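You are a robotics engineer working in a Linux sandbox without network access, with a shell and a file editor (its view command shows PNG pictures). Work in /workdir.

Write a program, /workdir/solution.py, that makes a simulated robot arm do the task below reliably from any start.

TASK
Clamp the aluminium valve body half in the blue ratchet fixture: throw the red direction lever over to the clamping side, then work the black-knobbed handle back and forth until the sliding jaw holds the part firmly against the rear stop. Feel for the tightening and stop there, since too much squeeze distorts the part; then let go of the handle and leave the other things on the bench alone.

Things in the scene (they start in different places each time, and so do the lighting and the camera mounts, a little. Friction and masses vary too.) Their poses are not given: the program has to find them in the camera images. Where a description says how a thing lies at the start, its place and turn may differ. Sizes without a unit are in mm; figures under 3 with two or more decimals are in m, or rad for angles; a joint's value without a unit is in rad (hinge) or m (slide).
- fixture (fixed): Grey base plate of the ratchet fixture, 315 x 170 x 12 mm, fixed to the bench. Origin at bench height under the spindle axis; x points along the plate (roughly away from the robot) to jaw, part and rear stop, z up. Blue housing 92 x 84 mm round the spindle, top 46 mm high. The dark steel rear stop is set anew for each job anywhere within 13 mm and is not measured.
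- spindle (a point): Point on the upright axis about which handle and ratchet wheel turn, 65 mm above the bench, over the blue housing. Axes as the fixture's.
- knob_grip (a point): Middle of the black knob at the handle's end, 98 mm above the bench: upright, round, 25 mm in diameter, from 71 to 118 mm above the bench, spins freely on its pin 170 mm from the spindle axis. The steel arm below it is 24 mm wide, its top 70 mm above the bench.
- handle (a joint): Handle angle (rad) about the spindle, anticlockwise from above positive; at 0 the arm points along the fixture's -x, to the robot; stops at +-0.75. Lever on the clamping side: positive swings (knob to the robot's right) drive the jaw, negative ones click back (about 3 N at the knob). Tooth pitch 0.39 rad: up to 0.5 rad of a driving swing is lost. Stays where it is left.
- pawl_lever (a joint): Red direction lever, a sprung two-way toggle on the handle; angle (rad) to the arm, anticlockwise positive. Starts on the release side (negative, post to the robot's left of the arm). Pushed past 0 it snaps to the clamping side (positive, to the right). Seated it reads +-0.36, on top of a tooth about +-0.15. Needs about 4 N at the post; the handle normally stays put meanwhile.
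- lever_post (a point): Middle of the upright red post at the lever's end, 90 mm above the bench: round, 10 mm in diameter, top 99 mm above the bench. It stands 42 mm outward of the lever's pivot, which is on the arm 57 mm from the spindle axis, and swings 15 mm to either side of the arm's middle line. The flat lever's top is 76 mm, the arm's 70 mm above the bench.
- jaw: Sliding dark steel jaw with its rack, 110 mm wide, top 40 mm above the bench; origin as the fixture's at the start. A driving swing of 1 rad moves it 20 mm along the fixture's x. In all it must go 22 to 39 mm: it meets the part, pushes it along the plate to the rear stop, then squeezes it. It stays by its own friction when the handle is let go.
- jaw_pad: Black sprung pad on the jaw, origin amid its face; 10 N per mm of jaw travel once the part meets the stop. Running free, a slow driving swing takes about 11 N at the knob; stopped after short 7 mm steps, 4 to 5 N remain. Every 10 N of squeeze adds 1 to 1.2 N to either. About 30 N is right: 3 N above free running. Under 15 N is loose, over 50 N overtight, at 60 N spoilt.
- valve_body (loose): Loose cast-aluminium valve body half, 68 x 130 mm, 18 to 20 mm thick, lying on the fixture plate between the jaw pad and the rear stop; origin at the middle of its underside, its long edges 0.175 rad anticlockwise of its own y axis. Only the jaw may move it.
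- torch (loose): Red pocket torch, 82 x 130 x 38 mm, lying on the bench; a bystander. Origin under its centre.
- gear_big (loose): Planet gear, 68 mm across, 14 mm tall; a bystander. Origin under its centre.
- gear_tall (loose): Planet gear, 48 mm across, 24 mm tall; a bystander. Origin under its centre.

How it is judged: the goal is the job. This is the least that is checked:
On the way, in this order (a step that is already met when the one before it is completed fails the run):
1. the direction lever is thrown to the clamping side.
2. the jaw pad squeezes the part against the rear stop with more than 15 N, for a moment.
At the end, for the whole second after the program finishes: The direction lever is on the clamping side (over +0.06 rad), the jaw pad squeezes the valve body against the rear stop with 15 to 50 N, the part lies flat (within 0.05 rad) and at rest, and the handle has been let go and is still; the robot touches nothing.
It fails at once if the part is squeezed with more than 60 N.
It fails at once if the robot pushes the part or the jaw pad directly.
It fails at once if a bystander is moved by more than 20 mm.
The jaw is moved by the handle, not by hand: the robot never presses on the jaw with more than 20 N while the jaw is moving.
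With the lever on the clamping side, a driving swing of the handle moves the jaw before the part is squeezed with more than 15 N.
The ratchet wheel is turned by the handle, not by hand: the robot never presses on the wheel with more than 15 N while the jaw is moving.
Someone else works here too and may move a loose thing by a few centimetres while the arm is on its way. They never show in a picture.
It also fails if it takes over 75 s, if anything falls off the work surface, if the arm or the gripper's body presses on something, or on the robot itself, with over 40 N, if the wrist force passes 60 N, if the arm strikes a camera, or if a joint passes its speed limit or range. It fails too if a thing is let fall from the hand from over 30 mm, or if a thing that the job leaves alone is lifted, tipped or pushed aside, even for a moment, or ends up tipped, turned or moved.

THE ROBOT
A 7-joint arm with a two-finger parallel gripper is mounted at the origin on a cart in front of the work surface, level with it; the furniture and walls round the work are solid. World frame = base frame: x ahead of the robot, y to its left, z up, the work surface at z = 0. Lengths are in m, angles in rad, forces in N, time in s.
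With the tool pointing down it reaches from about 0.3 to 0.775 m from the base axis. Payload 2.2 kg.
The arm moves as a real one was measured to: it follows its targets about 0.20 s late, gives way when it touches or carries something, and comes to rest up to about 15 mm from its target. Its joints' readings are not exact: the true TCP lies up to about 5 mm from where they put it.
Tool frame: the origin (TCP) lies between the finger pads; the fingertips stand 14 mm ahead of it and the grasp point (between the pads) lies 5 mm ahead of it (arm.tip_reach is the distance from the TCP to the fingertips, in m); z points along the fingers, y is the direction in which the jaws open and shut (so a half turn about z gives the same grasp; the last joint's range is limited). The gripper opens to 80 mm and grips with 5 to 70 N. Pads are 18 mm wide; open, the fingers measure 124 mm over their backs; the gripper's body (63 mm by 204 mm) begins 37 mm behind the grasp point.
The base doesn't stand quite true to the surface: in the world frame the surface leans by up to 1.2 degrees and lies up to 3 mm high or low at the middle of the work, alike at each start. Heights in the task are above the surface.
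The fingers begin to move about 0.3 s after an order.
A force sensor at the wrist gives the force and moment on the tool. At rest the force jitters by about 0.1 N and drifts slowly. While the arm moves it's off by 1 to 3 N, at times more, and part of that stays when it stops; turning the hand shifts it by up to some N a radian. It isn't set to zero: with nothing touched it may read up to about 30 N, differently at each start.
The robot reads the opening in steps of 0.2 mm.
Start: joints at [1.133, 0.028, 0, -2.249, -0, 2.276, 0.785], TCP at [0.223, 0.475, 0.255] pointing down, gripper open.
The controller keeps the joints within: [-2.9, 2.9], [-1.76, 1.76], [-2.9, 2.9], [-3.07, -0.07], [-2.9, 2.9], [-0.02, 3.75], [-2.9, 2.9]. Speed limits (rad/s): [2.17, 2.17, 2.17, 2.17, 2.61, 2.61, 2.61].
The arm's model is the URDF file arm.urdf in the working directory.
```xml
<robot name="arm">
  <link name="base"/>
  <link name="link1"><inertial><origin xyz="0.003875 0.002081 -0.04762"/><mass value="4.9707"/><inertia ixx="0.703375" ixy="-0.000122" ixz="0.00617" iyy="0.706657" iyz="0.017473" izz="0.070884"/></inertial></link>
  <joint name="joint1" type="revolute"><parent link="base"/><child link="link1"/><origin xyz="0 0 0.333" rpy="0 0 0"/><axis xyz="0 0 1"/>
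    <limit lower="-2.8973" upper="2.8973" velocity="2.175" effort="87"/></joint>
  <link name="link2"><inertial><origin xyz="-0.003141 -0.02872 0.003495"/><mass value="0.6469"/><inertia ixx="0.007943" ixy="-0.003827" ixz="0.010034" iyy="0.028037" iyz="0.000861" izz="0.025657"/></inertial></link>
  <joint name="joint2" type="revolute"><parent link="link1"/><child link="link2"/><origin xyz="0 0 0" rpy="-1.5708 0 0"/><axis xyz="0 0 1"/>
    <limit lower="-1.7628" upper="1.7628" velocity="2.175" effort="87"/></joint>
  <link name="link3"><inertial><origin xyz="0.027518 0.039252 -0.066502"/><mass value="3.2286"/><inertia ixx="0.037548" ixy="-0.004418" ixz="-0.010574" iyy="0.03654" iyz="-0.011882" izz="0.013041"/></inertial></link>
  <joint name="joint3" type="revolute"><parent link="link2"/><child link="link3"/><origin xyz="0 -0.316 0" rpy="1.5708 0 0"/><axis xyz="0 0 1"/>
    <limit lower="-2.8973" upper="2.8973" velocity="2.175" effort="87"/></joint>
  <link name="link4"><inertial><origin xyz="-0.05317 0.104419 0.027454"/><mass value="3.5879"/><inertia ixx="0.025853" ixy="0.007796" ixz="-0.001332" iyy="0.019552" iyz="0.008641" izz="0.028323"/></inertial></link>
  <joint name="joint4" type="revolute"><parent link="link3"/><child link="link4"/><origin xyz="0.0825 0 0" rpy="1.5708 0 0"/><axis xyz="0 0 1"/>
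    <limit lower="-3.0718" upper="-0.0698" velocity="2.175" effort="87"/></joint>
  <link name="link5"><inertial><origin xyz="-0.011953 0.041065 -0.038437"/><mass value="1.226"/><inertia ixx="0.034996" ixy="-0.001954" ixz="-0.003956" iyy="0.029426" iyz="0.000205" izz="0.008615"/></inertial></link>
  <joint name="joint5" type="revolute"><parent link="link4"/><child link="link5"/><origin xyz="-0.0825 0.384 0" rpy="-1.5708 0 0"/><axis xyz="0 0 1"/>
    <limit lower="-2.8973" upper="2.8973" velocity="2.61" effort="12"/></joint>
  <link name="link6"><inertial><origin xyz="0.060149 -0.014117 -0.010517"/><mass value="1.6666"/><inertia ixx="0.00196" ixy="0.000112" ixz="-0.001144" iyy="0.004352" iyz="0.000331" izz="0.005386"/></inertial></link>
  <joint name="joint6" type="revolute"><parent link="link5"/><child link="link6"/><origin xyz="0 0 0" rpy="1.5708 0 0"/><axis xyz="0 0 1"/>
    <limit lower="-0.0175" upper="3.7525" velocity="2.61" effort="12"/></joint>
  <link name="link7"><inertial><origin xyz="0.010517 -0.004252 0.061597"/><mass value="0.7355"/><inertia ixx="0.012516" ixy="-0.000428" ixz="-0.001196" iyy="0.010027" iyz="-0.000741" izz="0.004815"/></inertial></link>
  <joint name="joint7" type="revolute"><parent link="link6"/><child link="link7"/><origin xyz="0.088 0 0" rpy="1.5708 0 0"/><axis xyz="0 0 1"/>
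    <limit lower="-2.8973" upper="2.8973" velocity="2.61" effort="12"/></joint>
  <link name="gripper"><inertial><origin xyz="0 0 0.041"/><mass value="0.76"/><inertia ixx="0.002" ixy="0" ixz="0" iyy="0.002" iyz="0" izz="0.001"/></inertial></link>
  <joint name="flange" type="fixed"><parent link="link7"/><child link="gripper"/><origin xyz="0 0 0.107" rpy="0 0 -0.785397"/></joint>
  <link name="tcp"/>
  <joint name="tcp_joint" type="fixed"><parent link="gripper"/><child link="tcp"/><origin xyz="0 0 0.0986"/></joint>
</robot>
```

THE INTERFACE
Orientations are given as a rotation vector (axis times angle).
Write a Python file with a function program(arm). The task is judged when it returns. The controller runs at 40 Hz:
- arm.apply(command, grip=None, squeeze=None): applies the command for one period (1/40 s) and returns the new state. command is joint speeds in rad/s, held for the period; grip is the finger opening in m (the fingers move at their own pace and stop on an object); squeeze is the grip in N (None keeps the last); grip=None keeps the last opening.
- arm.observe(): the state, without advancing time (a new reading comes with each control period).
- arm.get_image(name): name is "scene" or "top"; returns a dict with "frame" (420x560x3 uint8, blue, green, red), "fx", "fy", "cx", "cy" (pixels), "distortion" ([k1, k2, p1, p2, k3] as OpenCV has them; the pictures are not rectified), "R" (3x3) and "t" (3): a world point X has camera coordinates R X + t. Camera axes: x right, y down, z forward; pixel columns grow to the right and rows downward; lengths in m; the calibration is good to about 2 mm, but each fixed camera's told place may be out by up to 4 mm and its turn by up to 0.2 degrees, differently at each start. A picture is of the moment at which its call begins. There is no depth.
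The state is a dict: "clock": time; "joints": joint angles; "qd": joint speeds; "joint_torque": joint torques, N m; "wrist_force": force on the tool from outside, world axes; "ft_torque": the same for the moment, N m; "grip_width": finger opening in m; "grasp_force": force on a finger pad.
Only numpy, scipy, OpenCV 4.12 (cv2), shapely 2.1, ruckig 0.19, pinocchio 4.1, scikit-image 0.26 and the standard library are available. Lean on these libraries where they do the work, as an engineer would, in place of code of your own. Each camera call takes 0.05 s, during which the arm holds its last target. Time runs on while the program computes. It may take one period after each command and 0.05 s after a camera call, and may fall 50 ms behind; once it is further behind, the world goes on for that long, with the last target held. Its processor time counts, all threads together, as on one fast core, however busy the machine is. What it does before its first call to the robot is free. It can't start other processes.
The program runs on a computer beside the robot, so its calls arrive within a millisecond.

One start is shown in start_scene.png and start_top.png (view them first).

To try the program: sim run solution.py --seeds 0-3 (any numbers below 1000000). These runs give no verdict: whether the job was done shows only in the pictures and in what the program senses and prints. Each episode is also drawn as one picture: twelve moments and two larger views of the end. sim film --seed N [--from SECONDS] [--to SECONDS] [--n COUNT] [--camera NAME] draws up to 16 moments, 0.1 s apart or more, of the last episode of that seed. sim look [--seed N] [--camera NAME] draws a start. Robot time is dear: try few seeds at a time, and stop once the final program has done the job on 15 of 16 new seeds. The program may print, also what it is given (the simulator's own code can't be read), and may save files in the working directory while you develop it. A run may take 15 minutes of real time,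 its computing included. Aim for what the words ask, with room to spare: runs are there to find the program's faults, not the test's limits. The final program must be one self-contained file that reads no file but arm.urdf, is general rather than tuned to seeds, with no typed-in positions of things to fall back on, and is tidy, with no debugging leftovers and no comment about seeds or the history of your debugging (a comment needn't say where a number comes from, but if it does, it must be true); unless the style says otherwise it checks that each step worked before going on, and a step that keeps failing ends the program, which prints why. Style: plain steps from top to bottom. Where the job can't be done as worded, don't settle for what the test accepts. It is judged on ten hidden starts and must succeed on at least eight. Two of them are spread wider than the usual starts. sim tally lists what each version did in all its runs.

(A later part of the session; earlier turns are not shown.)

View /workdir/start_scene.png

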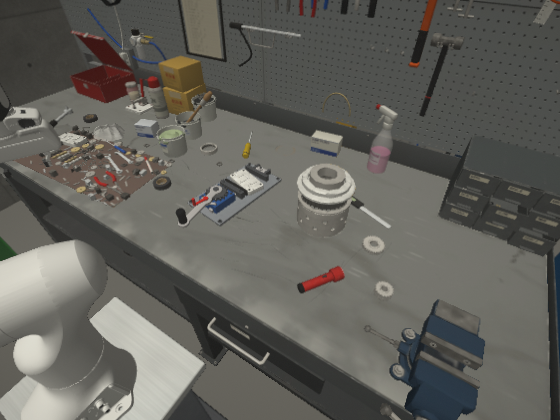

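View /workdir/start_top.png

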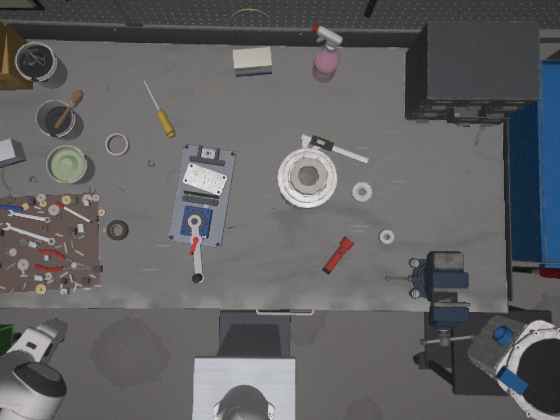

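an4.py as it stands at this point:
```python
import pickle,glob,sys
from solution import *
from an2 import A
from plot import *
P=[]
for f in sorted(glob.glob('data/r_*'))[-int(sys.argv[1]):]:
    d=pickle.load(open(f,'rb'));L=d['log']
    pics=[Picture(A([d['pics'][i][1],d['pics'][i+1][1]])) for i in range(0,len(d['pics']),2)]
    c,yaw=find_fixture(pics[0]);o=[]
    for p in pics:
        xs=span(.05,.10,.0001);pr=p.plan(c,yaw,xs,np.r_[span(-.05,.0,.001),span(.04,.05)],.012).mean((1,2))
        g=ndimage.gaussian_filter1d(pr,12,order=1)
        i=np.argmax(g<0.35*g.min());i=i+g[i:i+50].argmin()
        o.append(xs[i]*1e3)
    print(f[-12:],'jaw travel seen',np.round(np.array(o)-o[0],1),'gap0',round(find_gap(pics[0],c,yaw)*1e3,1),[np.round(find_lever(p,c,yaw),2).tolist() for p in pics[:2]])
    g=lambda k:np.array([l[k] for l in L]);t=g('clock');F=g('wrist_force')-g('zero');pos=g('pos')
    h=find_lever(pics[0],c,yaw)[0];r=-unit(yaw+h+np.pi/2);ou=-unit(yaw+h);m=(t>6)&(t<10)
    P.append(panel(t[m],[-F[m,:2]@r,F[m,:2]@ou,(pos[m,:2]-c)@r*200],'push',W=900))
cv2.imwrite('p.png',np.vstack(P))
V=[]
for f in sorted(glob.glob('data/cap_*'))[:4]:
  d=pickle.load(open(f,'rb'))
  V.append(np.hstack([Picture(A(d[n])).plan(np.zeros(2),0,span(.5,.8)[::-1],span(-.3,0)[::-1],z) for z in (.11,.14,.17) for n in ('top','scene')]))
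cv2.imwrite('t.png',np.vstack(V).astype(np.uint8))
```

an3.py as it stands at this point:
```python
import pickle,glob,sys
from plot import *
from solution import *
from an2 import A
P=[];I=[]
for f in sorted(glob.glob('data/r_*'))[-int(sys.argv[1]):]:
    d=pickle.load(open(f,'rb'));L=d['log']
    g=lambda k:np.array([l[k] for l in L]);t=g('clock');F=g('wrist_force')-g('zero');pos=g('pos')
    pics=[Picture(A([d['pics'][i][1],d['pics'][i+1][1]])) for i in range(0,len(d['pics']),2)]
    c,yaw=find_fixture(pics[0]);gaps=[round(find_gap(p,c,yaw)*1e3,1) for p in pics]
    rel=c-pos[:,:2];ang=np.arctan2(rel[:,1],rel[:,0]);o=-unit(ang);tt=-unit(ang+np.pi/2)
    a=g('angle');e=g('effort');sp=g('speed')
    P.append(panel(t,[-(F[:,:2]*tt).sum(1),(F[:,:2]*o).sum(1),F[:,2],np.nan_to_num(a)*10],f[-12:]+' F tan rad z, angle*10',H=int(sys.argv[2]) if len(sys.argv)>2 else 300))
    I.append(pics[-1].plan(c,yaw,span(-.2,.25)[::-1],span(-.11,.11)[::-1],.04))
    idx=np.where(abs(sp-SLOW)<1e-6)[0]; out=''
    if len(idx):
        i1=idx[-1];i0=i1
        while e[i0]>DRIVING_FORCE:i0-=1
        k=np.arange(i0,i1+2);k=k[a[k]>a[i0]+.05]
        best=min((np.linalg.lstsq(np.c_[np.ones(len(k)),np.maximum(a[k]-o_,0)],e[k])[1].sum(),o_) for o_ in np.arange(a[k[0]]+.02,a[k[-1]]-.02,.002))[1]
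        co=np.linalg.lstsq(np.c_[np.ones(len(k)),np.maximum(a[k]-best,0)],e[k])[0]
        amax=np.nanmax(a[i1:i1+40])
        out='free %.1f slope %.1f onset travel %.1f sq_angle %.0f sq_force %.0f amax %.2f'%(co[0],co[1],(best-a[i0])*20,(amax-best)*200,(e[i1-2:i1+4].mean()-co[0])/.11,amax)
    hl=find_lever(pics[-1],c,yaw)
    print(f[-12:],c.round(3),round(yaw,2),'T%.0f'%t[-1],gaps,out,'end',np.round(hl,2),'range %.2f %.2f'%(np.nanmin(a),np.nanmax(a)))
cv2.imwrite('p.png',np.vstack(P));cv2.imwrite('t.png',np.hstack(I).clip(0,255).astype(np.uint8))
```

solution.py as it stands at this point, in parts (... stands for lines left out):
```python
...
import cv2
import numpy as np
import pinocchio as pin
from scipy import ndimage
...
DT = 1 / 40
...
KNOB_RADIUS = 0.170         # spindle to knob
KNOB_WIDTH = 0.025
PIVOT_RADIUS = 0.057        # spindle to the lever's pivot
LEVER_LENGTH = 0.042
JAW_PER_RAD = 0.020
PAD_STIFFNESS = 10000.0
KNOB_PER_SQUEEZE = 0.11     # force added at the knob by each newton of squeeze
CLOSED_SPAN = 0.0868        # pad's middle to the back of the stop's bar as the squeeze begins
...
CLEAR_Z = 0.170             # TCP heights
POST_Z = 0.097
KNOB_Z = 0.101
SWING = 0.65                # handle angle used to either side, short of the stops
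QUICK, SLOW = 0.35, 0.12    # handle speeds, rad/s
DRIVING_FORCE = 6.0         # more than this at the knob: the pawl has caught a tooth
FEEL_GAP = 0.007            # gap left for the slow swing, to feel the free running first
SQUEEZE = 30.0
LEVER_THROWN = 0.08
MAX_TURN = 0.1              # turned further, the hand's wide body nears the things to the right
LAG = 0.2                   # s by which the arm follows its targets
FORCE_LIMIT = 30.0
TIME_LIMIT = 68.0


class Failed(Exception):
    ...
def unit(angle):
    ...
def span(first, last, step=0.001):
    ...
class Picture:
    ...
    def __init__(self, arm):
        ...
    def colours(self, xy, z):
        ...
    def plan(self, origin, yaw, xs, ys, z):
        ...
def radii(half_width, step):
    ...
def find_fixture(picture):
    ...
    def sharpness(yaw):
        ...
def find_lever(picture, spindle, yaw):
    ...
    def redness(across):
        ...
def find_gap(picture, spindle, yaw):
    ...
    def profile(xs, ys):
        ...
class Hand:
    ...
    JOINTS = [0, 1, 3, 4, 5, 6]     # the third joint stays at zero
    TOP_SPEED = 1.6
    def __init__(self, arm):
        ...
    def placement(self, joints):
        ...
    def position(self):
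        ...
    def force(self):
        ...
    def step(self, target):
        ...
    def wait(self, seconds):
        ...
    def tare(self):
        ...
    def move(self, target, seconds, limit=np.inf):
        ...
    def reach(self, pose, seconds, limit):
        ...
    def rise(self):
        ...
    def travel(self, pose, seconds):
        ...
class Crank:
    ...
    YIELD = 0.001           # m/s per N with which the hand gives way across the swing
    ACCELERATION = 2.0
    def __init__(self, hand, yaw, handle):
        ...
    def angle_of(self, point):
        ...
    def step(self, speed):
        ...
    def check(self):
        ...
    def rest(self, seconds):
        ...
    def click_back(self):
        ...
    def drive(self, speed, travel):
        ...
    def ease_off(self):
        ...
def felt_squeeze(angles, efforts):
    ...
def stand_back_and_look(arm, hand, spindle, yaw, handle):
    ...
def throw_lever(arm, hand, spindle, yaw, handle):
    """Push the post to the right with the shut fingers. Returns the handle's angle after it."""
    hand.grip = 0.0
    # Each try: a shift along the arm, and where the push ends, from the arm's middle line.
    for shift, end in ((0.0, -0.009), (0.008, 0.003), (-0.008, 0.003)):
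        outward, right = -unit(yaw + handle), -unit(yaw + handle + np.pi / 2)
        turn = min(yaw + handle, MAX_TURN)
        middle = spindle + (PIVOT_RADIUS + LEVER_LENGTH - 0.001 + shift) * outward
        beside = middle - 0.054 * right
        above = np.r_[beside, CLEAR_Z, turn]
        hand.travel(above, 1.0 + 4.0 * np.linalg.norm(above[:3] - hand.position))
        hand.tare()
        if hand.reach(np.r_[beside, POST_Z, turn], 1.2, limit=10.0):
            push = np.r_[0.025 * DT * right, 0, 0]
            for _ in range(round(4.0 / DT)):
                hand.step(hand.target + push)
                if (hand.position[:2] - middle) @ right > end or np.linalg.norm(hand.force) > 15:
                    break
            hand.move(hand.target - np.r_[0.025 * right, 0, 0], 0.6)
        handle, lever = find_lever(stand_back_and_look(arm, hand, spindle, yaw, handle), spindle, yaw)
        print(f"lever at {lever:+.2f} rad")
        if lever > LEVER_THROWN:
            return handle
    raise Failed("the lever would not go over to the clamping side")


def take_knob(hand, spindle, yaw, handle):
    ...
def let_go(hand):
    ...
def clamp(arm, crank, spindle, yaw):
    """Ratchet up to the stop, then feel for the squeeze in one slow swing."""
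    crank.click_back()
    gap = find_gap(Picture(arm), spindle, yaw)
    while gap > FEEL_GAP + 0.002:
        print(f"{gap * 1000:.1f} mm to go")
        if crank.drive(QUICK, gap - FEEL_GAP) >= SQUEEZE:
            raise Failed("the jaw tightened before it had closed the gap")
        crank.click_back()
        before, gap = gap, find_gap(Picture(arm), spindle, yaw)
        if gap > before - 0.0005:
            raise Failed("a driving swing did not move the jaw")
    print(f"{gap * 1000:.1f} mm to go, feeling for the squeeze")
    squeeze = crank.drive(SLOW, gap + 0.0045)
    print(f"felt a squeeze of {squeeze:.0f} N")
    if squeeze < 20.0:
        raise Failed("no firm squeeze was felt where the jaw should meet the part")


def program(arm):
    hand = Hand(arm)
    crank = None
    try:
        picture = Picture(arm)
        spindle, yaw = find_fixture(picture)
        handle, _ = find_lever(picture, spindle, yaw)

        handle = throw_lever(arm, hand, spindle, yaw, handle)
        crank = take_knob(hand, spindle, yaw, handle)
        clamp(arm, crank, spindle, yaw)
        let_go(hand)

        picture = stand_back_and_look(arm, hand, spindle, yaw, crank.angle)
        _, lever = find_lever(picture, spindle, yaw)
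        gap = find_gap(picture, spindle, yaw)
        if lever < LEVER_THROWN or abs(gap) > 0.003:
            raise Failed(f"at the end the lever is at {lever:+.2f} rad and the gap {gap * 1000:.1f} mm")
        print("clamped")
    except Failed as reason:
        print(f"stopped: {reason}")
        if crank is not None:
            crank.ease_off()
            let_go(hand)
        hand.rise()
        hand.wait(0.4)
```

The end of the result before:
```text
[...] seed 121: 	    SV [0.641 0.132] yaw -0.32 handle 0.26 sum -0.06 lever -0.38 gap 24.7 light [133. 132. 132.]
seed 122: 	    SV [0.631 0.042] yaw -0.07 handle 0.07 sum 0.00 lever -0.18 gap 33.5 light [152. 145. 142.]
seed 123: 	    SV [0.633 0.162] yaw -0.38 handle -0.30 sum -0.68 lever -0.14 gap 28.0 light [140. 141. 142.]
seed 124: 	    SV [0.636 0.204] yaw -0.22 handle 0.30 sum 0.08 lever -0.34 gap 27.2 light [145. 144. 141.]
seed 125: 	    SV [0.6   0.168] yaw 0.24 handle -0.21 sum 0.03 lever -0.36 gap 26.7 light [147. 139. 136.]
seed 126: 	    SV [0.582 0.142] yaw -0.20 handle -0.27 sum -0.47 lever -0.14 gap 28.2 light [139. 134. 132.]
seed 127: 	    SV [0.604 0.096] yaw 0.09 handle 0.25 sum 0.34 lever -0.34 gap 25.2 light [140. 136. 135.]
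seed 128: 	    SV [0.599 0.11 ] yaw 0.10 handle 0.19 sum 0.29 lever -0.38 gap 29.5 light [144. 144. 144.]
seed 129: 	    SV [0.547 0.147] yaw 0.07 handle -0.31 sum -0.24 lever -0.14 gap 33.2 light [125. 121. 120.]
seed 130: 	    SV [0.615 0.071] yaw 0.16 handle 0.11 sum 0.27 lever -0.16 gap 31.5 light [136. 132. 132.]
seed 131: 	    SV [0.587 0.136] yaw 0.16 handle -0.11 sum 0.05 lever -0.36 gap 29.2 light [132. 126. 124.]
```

```bash
cd /workdir; cat solution.py tail.py > dbg.py; sed -i 's/round(find_gap(p,c,yaw)\*1e3,1) for p/float(round(find_gap(p,c,yaw)*1e3,1)) for p/' an3.py; sim run dbg.py --seeds 106,116,123,113; python an4.py 4; python an3.py 4
```

View /workdir/p.png

```text
seed 106: ran (38.68 s, 0.26 s of it while the program computed)
  peaks (forces smoothed over 0.04 s; joint_speed as a share of its limit): {'wrist_N': 13.9, 'joint_speed': 0.32}
  printed:
    lever at +0.38 rad
    26.2 mm to go
    7.7 mm to go, feeling for the squeeze
    felt a squeeze of 30 N
    clamped
    data/r_1799218214728222027.pkl
seed 116: ran (39.68 s, 0.23 s of it while the program computed)
  peaks (forces smoothed over 0.04 s; joint_speed as a share of its limit): {'wrist_N': 13.87, 'joint_speed': 0.31}
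  printed:
    lever at +0.14 rad
    25.4 mm to go
    8.2 mm to go, feeling for the squeeze
    felt a squeeze of 30 N
    clamped
    data/r_1799218216177059503.pkl
seed 123: ran (37.46 s, 0.26 s of it while the program computed)
  peaks (forces smoothed over 0.04 s; joint_speed as a share of its limit): {'wrist_N': 14.09, 'joint_speed': 0.31}
  printed:
    lever at +0.32 rad
    28.2 mm to go
    7.4 mm to go, feeling for the squeeze
    felt a squeeze of 30 N
    clamped
    data/r_1799218212445660414.pkl
seed 113: ran (36.96 s, 0.26 s of it while the program computed)
  peaks (forces smoothed over 0.04 s; joint_speed as a share of its limit): {'wrist_N': 13.48, 'joint_speed': 0.32}
  printed:
    lever at +0.16 rad
    21.4 mm to go
    6.9 mm to go, feeling for the squeeze
    felt a squeeze of 26 N
    clamped
    data/r_1799218215802026415.pkl
seed 106 drawn, picture: /workdir/pics/film_50_106.png
seed 113 drawn, picture: /workdir/pics/film_50_113.png
seed 116 drawn, picture: /workdir/pics/film_50_116.png
seed 123 drawn, picture: /workdir/pics/film_50_123.png
4 run
45660414.pkl jaw travel seen [ 0.   0.   0.  21.5 31.9] gap0 28.0 [[-0.3, -0.14], [-0.29, 0.32]]
28222027.pkl jaw travel seen [ 0.   0.   0.  19.1 29. ] gap0 26.2 [[-0.25, -0.18], [-0.26, 0.38]]
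02026415.pkl jaw travel seen [ 0.   0.   0.  13.3 26.1] gap0 20.9 [[-0.17, -0.36], [-0.17, 0.16]]
77059503.pkl jaw travel seen [ 0.   0.   0.  18.1 29.3] gap0 25.7 [[0.26, -0.36], [0.34, 0.14]]
45660414.pkl [0.633 0.162] -0.38 T36 [28.0, 28.0, 28.2, 7.4, 1.4] free 10.7 slope 21.9 onset travel 7.4 sq_angle 34 sq_force 31 amax -0.10 end [-0.14  0.38] range -0.68 0.54
28222027.pkl [0.629 0.035] 0.44 T37 [26.2, 26.2, 26.2, 7.7, 1.2] free 10.6 slope 20.4 onset travel 6.7 sq_angle 35 sq_force 31 amax 0.11 end [0.09 0.38] range -0.65 0.40
02026415.pkl [0.591 0.117] 0.03 T35 [20.9, 21.4, 21.4, 6.9, -0.6] free 10.6 slope 23.7 onset travel 8.5 sq_angle 29 sq_force 25 amax -0.03 end [-0.07  0.38] range -0.66 0.19
77059503.pkl [0.583 0.092] 0.29 T38 [25.7, 25.4, 25.4, 8.2, 0.7] free 10.5 slope 21.0 onset travel 8.2 sq_angle 33 sq_force 31 amax 0.16 end [0.12 0.38] range -0.65 0.39
```

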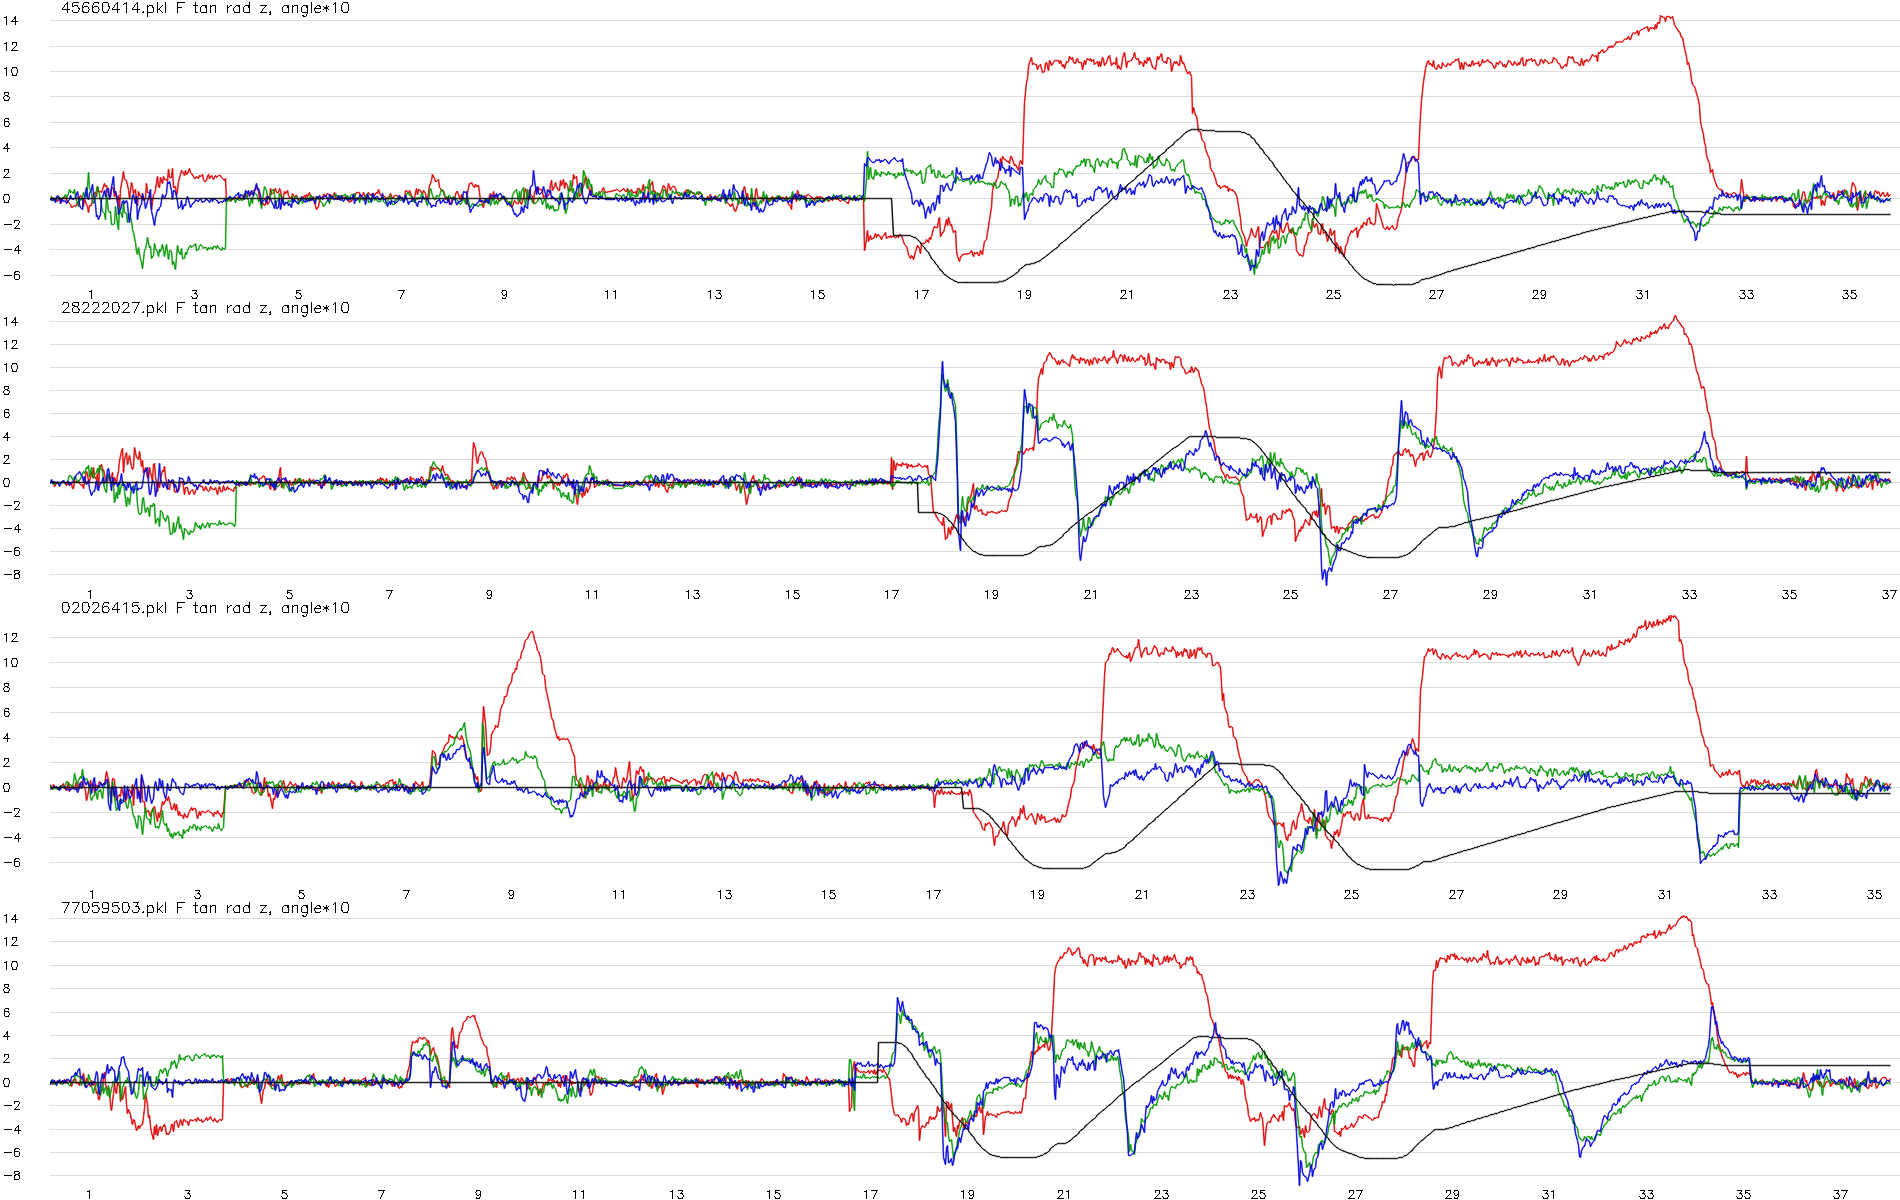

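```bash
cd /workdir; python - <<'E'
s=open('solution.py').read()
def R(a,b):
    global s
    assert s.count(a)==1,a
    s=s.replace(a,b)
R("""                if (hand.position[:2] - middle) @ right > end or np.linalg.norm(hand.force) > 15:
""","""                if (hand.position[:2] - middle) @ right > end or -hand.force[:2] @ right > 9.0:
""")
i=s.index("    crank.click_back()\n    gap = find_gap");j=s.index("    print(f\"felt a squeeze")
s=s[:i]+'''    for _ in range(5):
        crank.click_back()
        gap = find_gap(Picture(arm), spindle, yaw)
        print(f"{gap * 1000:.1f} mm to go")
        if gap < FEEL_GAP + 0.002:
            break
        if crank.drive(QUICK, gap - FEEL_GAP) >= SQUEEZE:
            raise Failed("the handle tightened before the jaw had closed the gap")
    else:
        raise Failed("the driving swings do not bring the jaw up to the stop")

    squeeze = crank.drive(SLOW, gap + MAX_OVERRUN)
'''+s[j:]
R("SQUEEZE = 30.0\n","SQUEEZE = 30.0\nMAX_OVERRUN = 0.0055        # jaw travel past the gap seen, should no squeeze be felt\n")
R("abs(gap) > 0.003","gap > 0.004")
R('''            raise Failed(f"at the end the lever is at {lever:+.2f} rad and the gap {gap * 1000:.1f} mm")
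        print("clamped")''','''            raise Failed(f"at the end the lever is at {lever:+.2f} rad, the gap {gap * 1000:.1f} mm")
        print(f"clamped, lever at {lever:+.2f} rad")''')
open('solution.py','w').write(s)
E
sed -n '10,45p;255,420p' solution.py; sim run solution.py --seeds 2000-2007
```

```text
from scipy import ndimage

cv2.setNumThreads(1)

DT = 1 / 40

# The fixture (m, rad, N).
KNOB_RADIUS = 0.170         # spindle to knob
KNOB_WIDTH = 0.025
PIVOT_RADIUS = 0.057        # spindle to the lever's pivot
LEVER_LENGTH = 0.042
JAW_PER_RAD = 0.020
PAD_STIFFNESS = 10000.0
KNOB_PER_SQUEEZE = 0.11     # force added at the knob by each newton of squeeze
CLOSED_SPAN = 0.0868        # pad's middle to the back of the stop's bar as the squeeze begins

# The way of working.
CLEAR_Z = 0.170             # TCP heights
POST_Z = 0.097
KNOB_Z = 0.101
SWING = 0.65                # handle angle used to either side, short of the stops
QUICK, SLOW = 0.35, 0.12    # handle speeds, rad/s
DRIVING_FORCE = 6.0         # more than this at the knob: the pawl has caught a tooth
FEEL_GAP = 0.007            # gap left for the slow swing, to feel the free running first
SQUEEZE = 30.0
MAX_OVERRUN = 0.0055        # jaw travel past the gap seen, should no squeeze be felt
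LEVER_THROWN = 0.08
MAX_TURN = 0.1              # turned further, the hand's wide body nears the things to the right
LAG = 0.2                   # s by which the arm follows its targets
FORCE_LIMIT = 30.0
TIME_LIMIT = 68.0


class Failed(Exception):
    """A step did not work."""


    def __init__(self, hand, yaw, handle):
        self.hand, self.yaw = hand, yaw
        self.centre = hand.position[:2] + KNOB_RADIUS * unit(yaw + handle)
        self.aim = self.angle_of(hand.target)
        self.radius = np.linalg.norm(self.centre - hand.target[:2])
        self.height = hand.target[2]
        self.speed = 0.0
        self.angle, self.effort = handle, 0.0   # effort: force on the knob, in the driving sense

    def angle_of(self, point):
        x, y = self.centre - point[:2]
        return np.arctan2(y, x) - self.yaw

    def step(self, speed):
        hand = self.hand
        self.speed += np.clip(speed - self.speed, -self.ACCELERATION * DT, self.ACCELERATION * DT)
        self.aim += self.speed * DT
        self.radius -= self.YIELD * DT * hand.force[:2] @ unit(self.yaw + self.angle)
        self.height += self.YIELD * DT * hand.force[2]
        place = self.centre - self.radius * unit(self.yaw + self.aim)
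        hand.step(np.r_[place, self.height, hand.target[3]])
        self.angle = self.angle_of(hand.position)
        self.effort += 0.5 * (hand.force[:2] @ unit(self.yaw + self.angle + np.pi / 2) - self.effort)

    def check(self):
        if np.linalg.norm(self.hand.force) > FORCE_LIMIT:
            raise Failed("the handle is stuck")
        if abs(self.hand.state["grip_width"] - KNOB_WIDTH) > 0.005:
            raise Failed("the knob slipped out of the hand")
        if self.hand.state["clock"] > TIME_LIMIT:
            raise Failed("time ran out")

    def rest(self, seconds):
        for _ in range(round(seconds / DT)):
            self.step(0.0)

    def click_back(self):
        while self.angle > -SWING + 0.04:
            self.step(-np.clip(2.0 * (self.angle + SWING), 0.15, 0.55))
            self.check()
        self.rest(0.3)

    def drive(self, speed, travel):
        """Swing until the squeeze is felt, the jaw has gone `travel` or the swing ends.

        Returns the squeeze felt.
        """
        caught, trace, squeeze = None, [], 0.0
        while squeeze < SQUEEZE and self.angle < SWING - LAG * speed:
            self.step(QUICK if caught is None else speed)
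            self.check()
            if self.effort < DRIVING_FORCE:
                caught, trace = None, []
            elif caught is None:
                caught = self.angle
            elif (self.angle - caught + LAG * speed) * JAW_PER_RAD > travel:
                break
            elif self.angle > caught + 0.05:
                trace.append((self.angle, self.effort))
                squeeze = felt_squeeze(*np.transpose(trace))
        self.ease_off()
        return squeeze

    def ease_off(self):
        """Take the load off the knob, so that the handle stands still."""
        self.speed = 0.0
        for _ in range(round(2.0 / DT)):
            if self.effort < 2.0:
                break
            self.step(-min(0.3, 0.035 * self.effort))
        self.rest(0.2)


def felt_squeeze(angles, efforts):
    """The squeeze at the end of a trace of knob force: level while running free, then rising."""
    onsets = span(angles[0] + 0.05, angles[-1], 0.002)
    if len(onsets) == 0:
        return 0.0
    squeezes = PAD_STIFFNESS * JAW_PER_RAD * np.maximum(angles - onsets[:, None], 0)
    return squeezes[np.var(efforts - KNOB_PER_SQUEEZE * squeezes, axis=1).argmin(), -1]


# ---------------------------------------------------------------- the job

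def stand_back_and_look(arm, hand, spindle, yaw, handle):
    """Lift the hand out of the camera's way and take a picture."""
    hand.rise()
    knob = spindle - KNOB_RADIUS * unit(yaw + handle)
    place = knob - 0.05 * knob / np.linalg.norm(knob)
    hand.travel(np.r_[place, CLEAR_Z, min(yaw, MAX_TURN)], 1.0)
    return Picture(arm)


def throw_lever(arm, hand, spindle, yaw, handle):
    """Push the post to the right with the shut fingers. Returns the handle's angle after it."""
    hand.grip = 0.0
    # Each try: a shift along the arm, and where the push ends, from the arm's middle line.
    for shift, end in ((0.0, -0.009), (0.008, 0.003), (-0.008, 0.003)):
        outward, right = -unit(yaw + handle), -unit(yaw + handle + np.pi / 2)
        turn = min(yaw + handle, MAX_TURN)
        middle = spindle + (PIVOT_RADIUS + LEVER_LENGTH - 0.001 + shift) * outward
        beside = middle - 0.054 * right
        above = np.r_[beside, CLEAR_Z, turn]
        hand.travel(above, 1.0 + 4.0 * np.linalg.norm(above[:3] - hand.position))
        hand.tare()
        if hand.reach(np.r_[beside, POST_Z, turn], 1.2, limit=10.0):
            push = np.r_[0.025 * DT * right, 0, 0]
            for _ in range(round(4.0 / DT)):
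                hand.step(hand.target + push)
                if (hand.position[:2] - middle) @ right > end or -hand.force[:2] @ right > 9.0:
                    break
            hand.move(hand.target - np.r_[0.025 * right, 0, 0], 0.6)
        handle, lever = find_lever(stand_back_and_look(arm, hand, spindle, yaw, handle), spindle, yaw)
        print(f"lever at {lever:+.2f} rad")
        if lever > LEVER_THROWN:
            return handle
    raise Failed("the lever would not go over to the clamping side")


def take_knob(hand, spindle, yaw, handle):
    """Grip the knob from above; the fingers' opening tells whether it sits between the pads."""
    knob = spindle - KNOB_RADIUS * unit(yaw + handle)
    turn = min(yaw, MAX_TURN)
    for shift in (0.0, 0.008, -0.008):
        place = knob + shift * unit(turn)
        hand.grip = 0.070
        hand.travel(np.r_[place, CLEAR_Z, turn], 1.0)
        hand.tare()
        if hand.reach(np.r_[place, KNOB_Z, turn], 1.2, limit=10.0):
            hand.tare()
            hand.grip = 0.0
            hand.wait(1.3)
            if abs(hand.state["grip_width"] - KNOB_WIDTH) < 0.0015:
                return Crank(hand, yaw, handle)
        let_go(hand)
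        hand.rise()
    raise Failed("the fingers would not shut on the knob")


def let_go(hand):
    hand.grip = 0.070
    hand.wait(1.0)


def clamp(arm, crank, spindle, yaw):
    """Ratchet up to the stop, then feel for the squeeze in one slow swing."""
    for _ in range(5):
        crank.click_back()
        gap = find_gap(Picture(arm), spindle, yaw)
        print(f"{gap * 1000:.1f} mm to go")
        if gap < FEEL_GAP + 0.002:
            break
        if crank.drive(QUICK, gap - FEEL_GAP) >= SQUEEZE:
            raise Failed("the handle tightened before the jaw had closed the gap")
    else:
        raise Failed("the driving swings do not bring the jaw up to the stop")

    squeeze = crank.drive(SLOW, gap + MAX_OVERRUN)
    print(f"felt a squeeze of {squeeze:.0f} N")
    if squeeze < 20.0:
        raise Failed("no firm squeeze was felt where the jaw should meet the part")


def program(arm):
    hand = Hand(arm)
seed 2000: ran (38.09 s, 0.14 s of it while the program computed)
  peaks (forces smoothed over 0.04 s; joint_speed as a share of its limit): {'wrist_N': 14.08, 'joint_speed': 0.35}
  printed:
    lever at +0.36 rad
    29.7 mm to go
    7.9 mm to go
    felt a squeeze of 30 N
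    clamped, lever at +0.38 rad
seed 2001: ran (38.11 s, 0.11 s of it while the program computed)
  peaks (forces smoothed over 0.04 s; joint_speed as a share of its limit): {'wrist_N': 14.01, 'joint_speed': 0.35}
  printed:
    lever at +0.38 rad
    25.4 mm to go
    7.7 mm to go
    felt a squeeze of 31 N
    clamped, lever at +0.38 rad
seed 2002: ran (42.42 s, 0.12 s of it while the program computed)
  peaks (forces smoothed over 0.04 s; joint_speed as a share of its limit): {'wrist_N': 14.03, 'joint_speed': 0.34}
  printed:
    lever at +0.36 rad
    35.0 mm to go
    11.7 mm to go
    7.2 mm to go
    felt a squeeze of 30 N
    clamped, lever at +0.36 rad
seed 2003: ran (36.88 s, 0.11 s of it while the program computed)
  peaks (forces smoothed over 0.04 s; joint_speed as a share of its limit): {'wrist_N': 13.94, 'joint_speed': 0.33}
  printed:
    lever at +0.24 rad
    22.7 mm to go
    7.7 mm to go
    felt a squeeze of 30 N
    clamped, lever at +0.36 rad
seed 2004: ran (38.1 s, 0.07 s of it while the program computed)
  peaks (forces smoothed over 0.04 s; joint_speed as a share of its limit): {'wrist_N': 13.98, 'joint_speed': 0.34}
  printed:
    lever at +0.16 rad
    25.7 mm to go
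    7.9 mm to go
    felt a squeeze of 30 N
    clamped, lever at +0.36 rad
seed 2005: ran (38.83 s, 0.1 s of it while the program computed)
  peaks (forces smoothed over 0.04 s; joint_speed as a share of its limit): {'wrist_N': 13.88, 'joint_speed': 0.3}
  printed:
    lever at +0.20 rad
    26.5 mm to go
    7.7 mm to go
    felt a squeeze of 30 N
    clamped, lever at +0.36 rad
seed 2006: ran (43.47 s, 0.12 s of it while the program computed)
  peaks (forces smoothed over 0.04 s; joint_speed as a share of its limit): {'wrist_N': 13.96, 'joint_speed': 0.35}
  printed:
    lever at +0.36 rad
    34.0 mm to go
    11.4 mm to go
    6.9 mm to go
    felt a squeeze of 30 N
    clamped, lever at +0.38 rad
seed 2007: ran (43.38 s, 0.1 s of it while the program computed)
  peaks (forces smoothed over 0.04 s; joint_speed as a share of its limit): {'wrist_N': 13.91, 'joint_speed': 0.29}
  printed:
    lever at +0.20 rad
    33.0 mm to go
    10.2 mm to go
    7.2 mm to go
    felt a squeeze of 30 N
    clamped, lever at +0.36 rad
seed 2000 drawn, picture: /workdir/pics/film_58_2000.png
seed 2001 drawn, picture: /workdir/pics/film_58_2001.png
seed 2002 drawn, picture: /workdir/pics/film_58_2002.png
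seed 2003 drawn, picture: /workdir/pics/film_58_2003.png
seed 2004 drawn, picture: /workdir/pics/film_58_2004.png
seed 2005 drawn, picture: /workdir/pics/film_58_2005.png
seed 2006 drawn, picture: /workdir/pics/film_58_2006.png
seed 2007 drawn, picture: /workdir/pics/film_58_2007.png
8 run
```

```bash
cd /workdir; sim run solution.py --seeds 2008-2015 | grep -v drawn; python - <<'E'
import cv2,glob,numpy as np
T=[]
for s in range(2000,2016):
    im=cv2.imread(sorted(glob.glob(f'pics/film_*_{s}.png'))[-1])
    T.append(cv2.resize(im[780:1000,150:370],None,fx=2,fy=2,interpolation=cv2.INTER_CUBIC))
cv2.imwrite('t.png',np.vstack([np.hstack(T[i:i+4]) for i in range(0,16,4)]))
E
sim tally; cp $(ls pics/film_*_2012.png) last.png
```

View /workdir/t.png

View /workdir/last.png

```text
seed 2008: ran (37.29 s, 0.14 s of it while the program computed)
  peaks (forces smoothed over 0.04 s; joint_speed as a share of its limit): {'wrist_N': 13.99, 'joint_speed': 0.33}
  printed:
    lever at +0.14 rad
    22.2 mm to go
    7.7 mm to go
    felt a squeeze of 30 N
    clamped, lever at +0.36 rad
seed 2009: ran (39.38 s, 0.12 s of it while the program computed)
  peaks (forces smoothed over 0.04 s; joint_speed as a share of its limit): {'wrist_N': 13.93, 'joint_speed': 0.35}
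  printed:
    lever at +0.26 rad
    31.5 mm to go
    8.9 mm to go
    felt a squeeze of 30 N
    clamped, lever at +0.36 rad
seed 2010: ran (36.93 s, 0.12 s of it while the program computed)
  peaks (forces smoothed over 0.04 s; joint_speed as a share of its limit): {'wrist_N': 14.09, 'joint_speed': 0.34}
  printed:
    lever at +0.36 rad
    24.2 mm to go
    7.4 mm to go
    felt a squeeze of 30 N
    clamped, lever at +0.36 rad
seed 2011: ran (37.53 s, 0.12 s of it while the program computed)
  peaks (forces smoothed over 0.04 s; joint_speed as a share of its limit): {'wrist_N': 13.93, 'joint_speed': 0.35}
  printed:
    lever at +0.14 rad
    21.4 mm to go
    7.4 mm to go
    felt a squeeze of 30 N
    clamped, lever at +0.34 rad
seed 2012: ran (39.88 s, 0.1 s of it while the program computed)
  peaks (forces smoothed over 0.04 s; joint_speed as a share of its limit): {'wrist_N': 14.02, 'joint_speed': 0.33}
  printed:
    lever at +0.24 rad
    30.7 mm to go
    8.2 mm to go
    felt a squeeze of 30 N
    clamped, lever at +0.36 rad
seed 2013: ran (43.07 s, 0.09 s of it while the program computed)
  peaks (forces smoothed over 0.04 s; joint_speed as a share of its limit): {'wrist_N': 13.78, 'joint_speed': 0.33}
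  printed:
    lever at +0.22 rad
    34.0 mm to go
    10.9 mm to go
    6.9 mm to go
    felt a squeeze of 30 N
    clamped, lever at +0.38 rad
seed 2014: ran (38.38 s, 0.1 s of it while the program computed)
  peaks (forces smoothed over 0.04 s; joint_speed as a share of its limit): {'wrist_N': 13.81, 'joint_speed': 0.34}
  printed:
    lever at +0.36 rad
    31.0 mm to go
    8.2 mm to go
    felt a squeeze of 30 N
    clamped, lever at +0.34 rad
seed 2015: ran (37.77 s, 0.12 s of it while the program computed)
  peaks (forces smoothed over 0.04 s; joint_speed as a share of its limit): {'wrist_N': 13.81, 'joint_speed': 0.35}
  printed:
    lever at +0.34 rad
    26.2 mm to go
    7.9 mm to go
    felt a squeeze of 30 N
    clamped, lever at +0.36 rad
8 run
version 1, cap.py: 8 runs, on seeds 0-7; peak wrist force 0 N, highest fall 0 mm, largest shift of a thing to be left alone 0 mm
version 2, exp1.py: 2 runs, on seeds 0-1; peak wrist force 19 N, highest fall 0 mm, largest shift of a thing to be left alone 0 mm
version 3, dbg.py: 4 runs, on seeds 2-5; peak wrist force 14 N, highest fall 0 mm, largest shift of a thing to be left alone 0 mm
version 4, sv.py: 32 runs, on seeds 100-131; peak wrist force 0 N, highest fall 0 mm, largest shift of a thing to be left alone 0 mm
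version 5, dbg.py: 4 runs, on seeds 106,113,116,123; peak wrist force 14 N, highest fall 0 mm, largest shift of a thing to be left alone 0 mm
version 6, solution.py as it stands: 16 runs, on seeds 2000-2015; peak wrist force 14 N, highest fall 0 mm, largest shift of a thing to be left alone 0 mm
```

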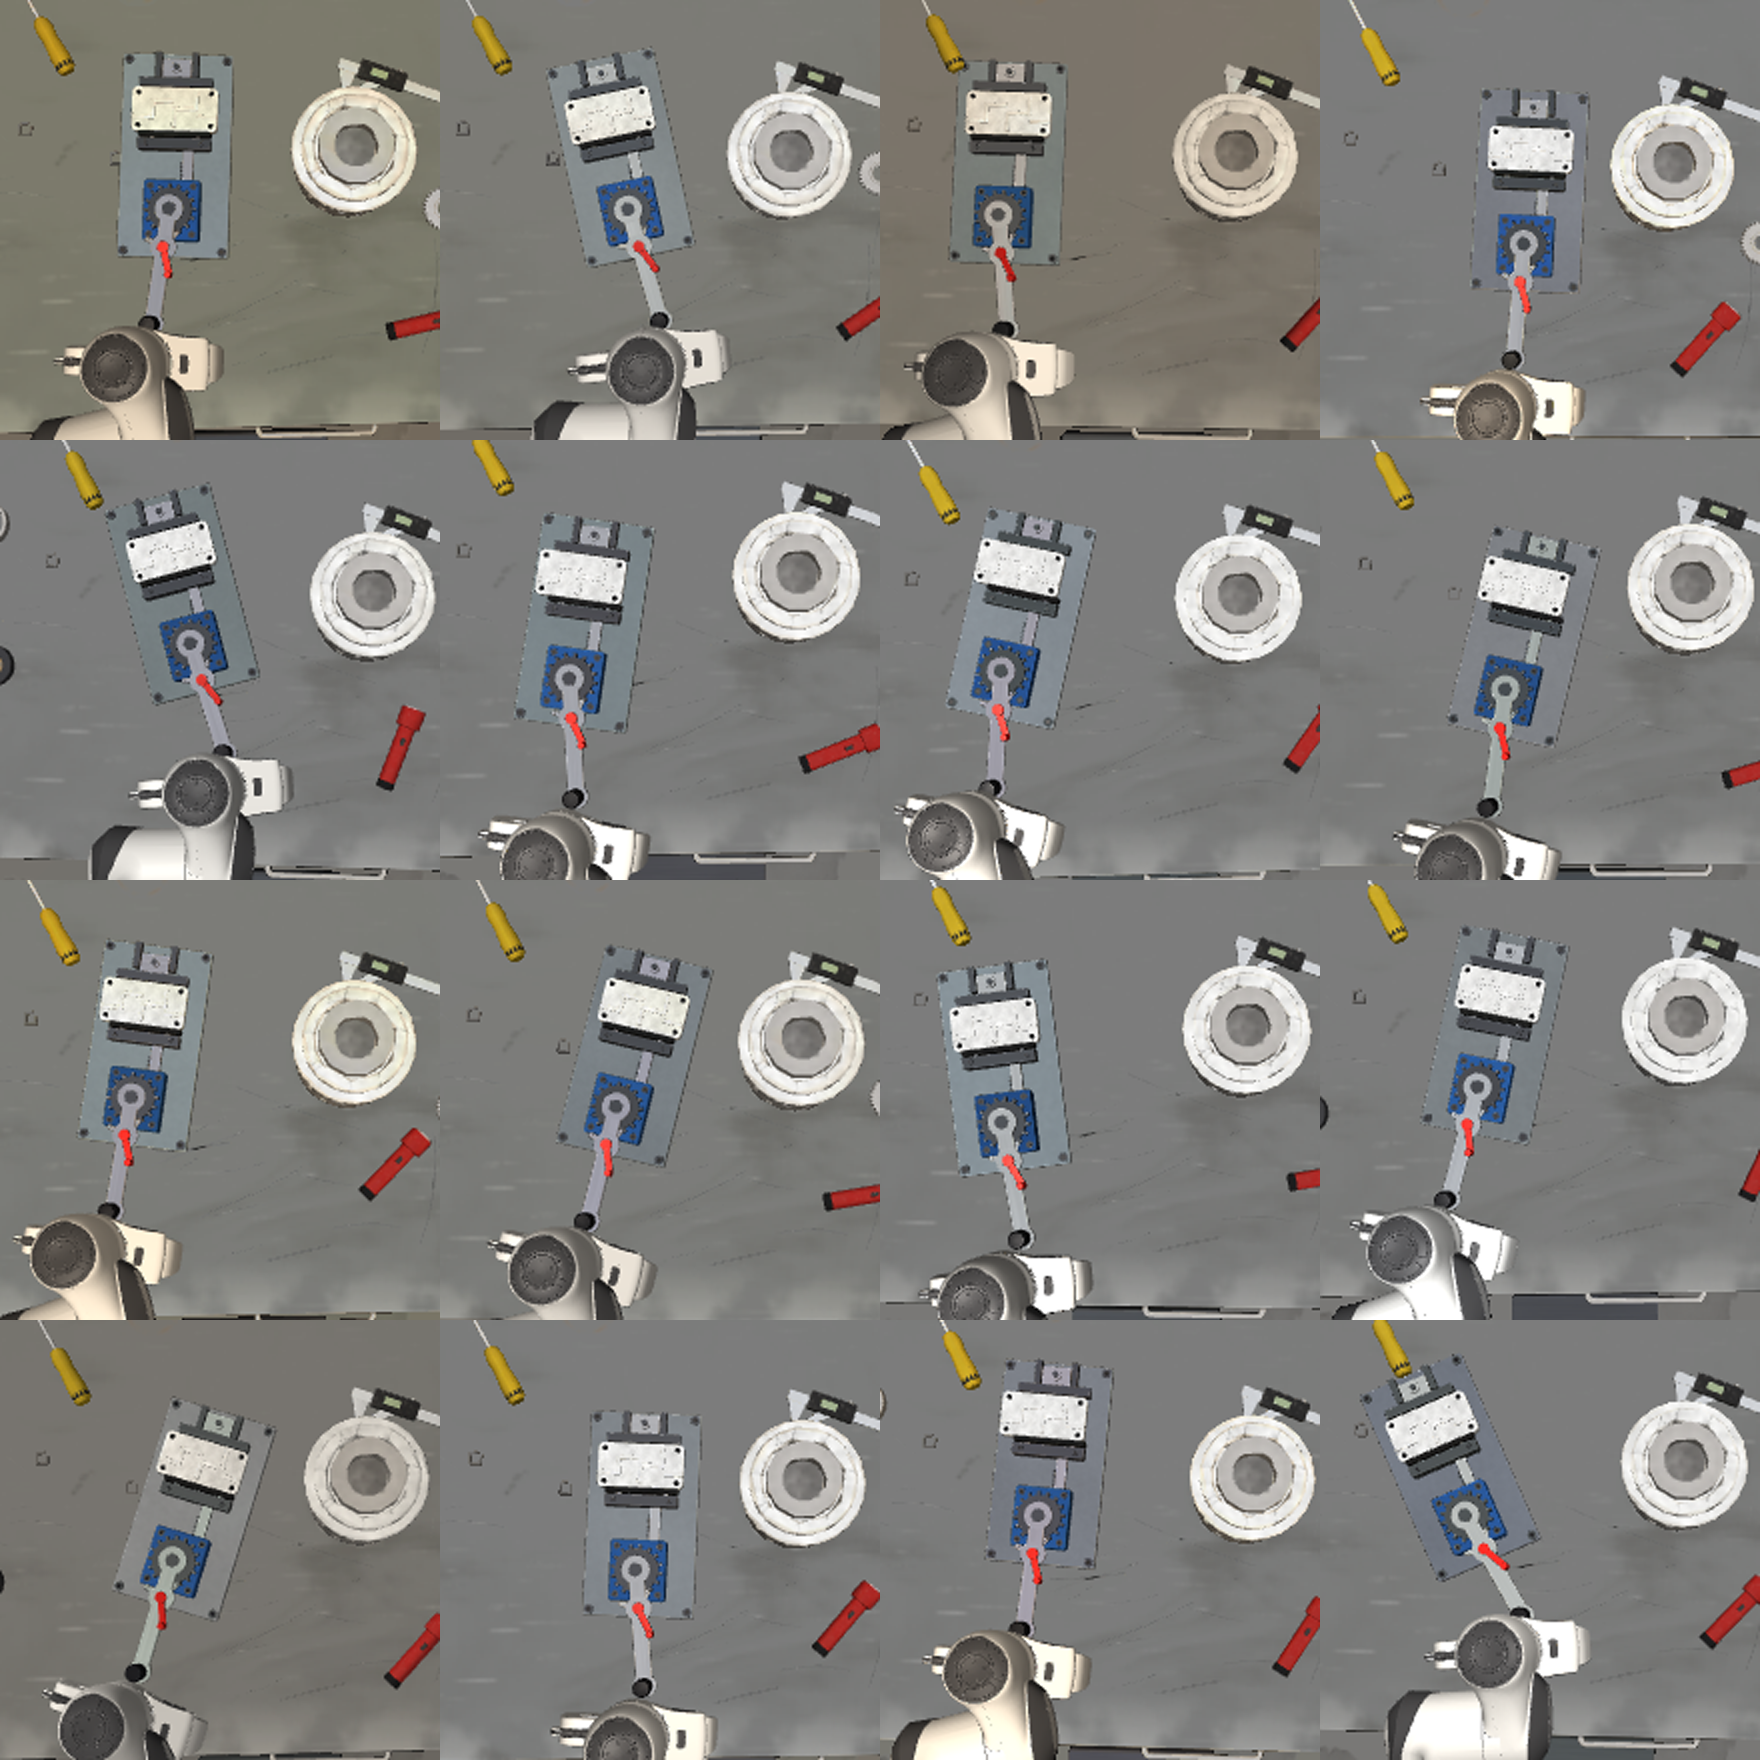

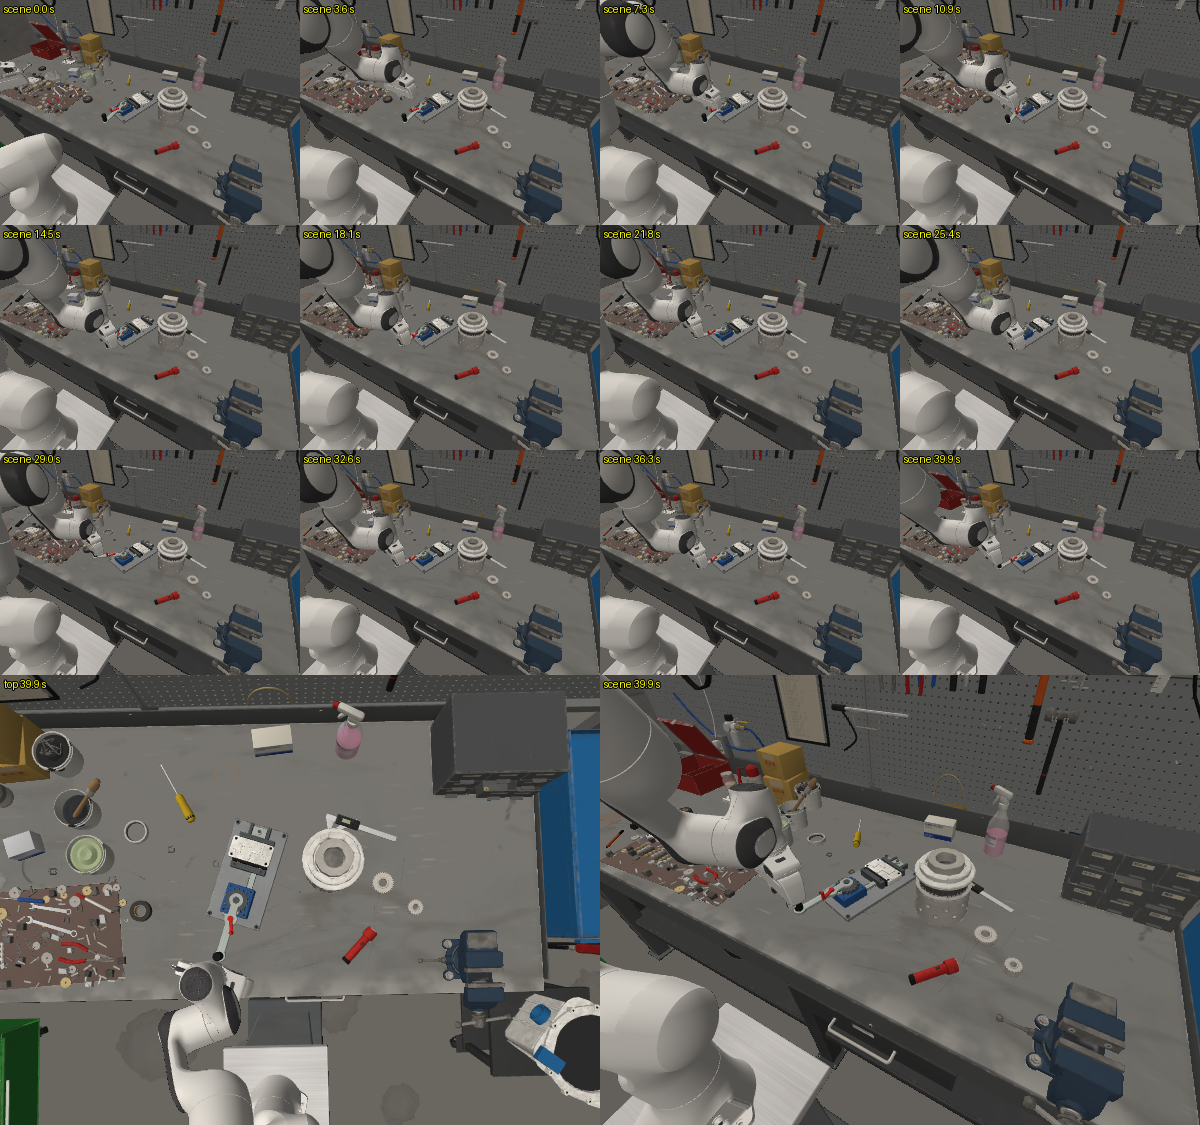

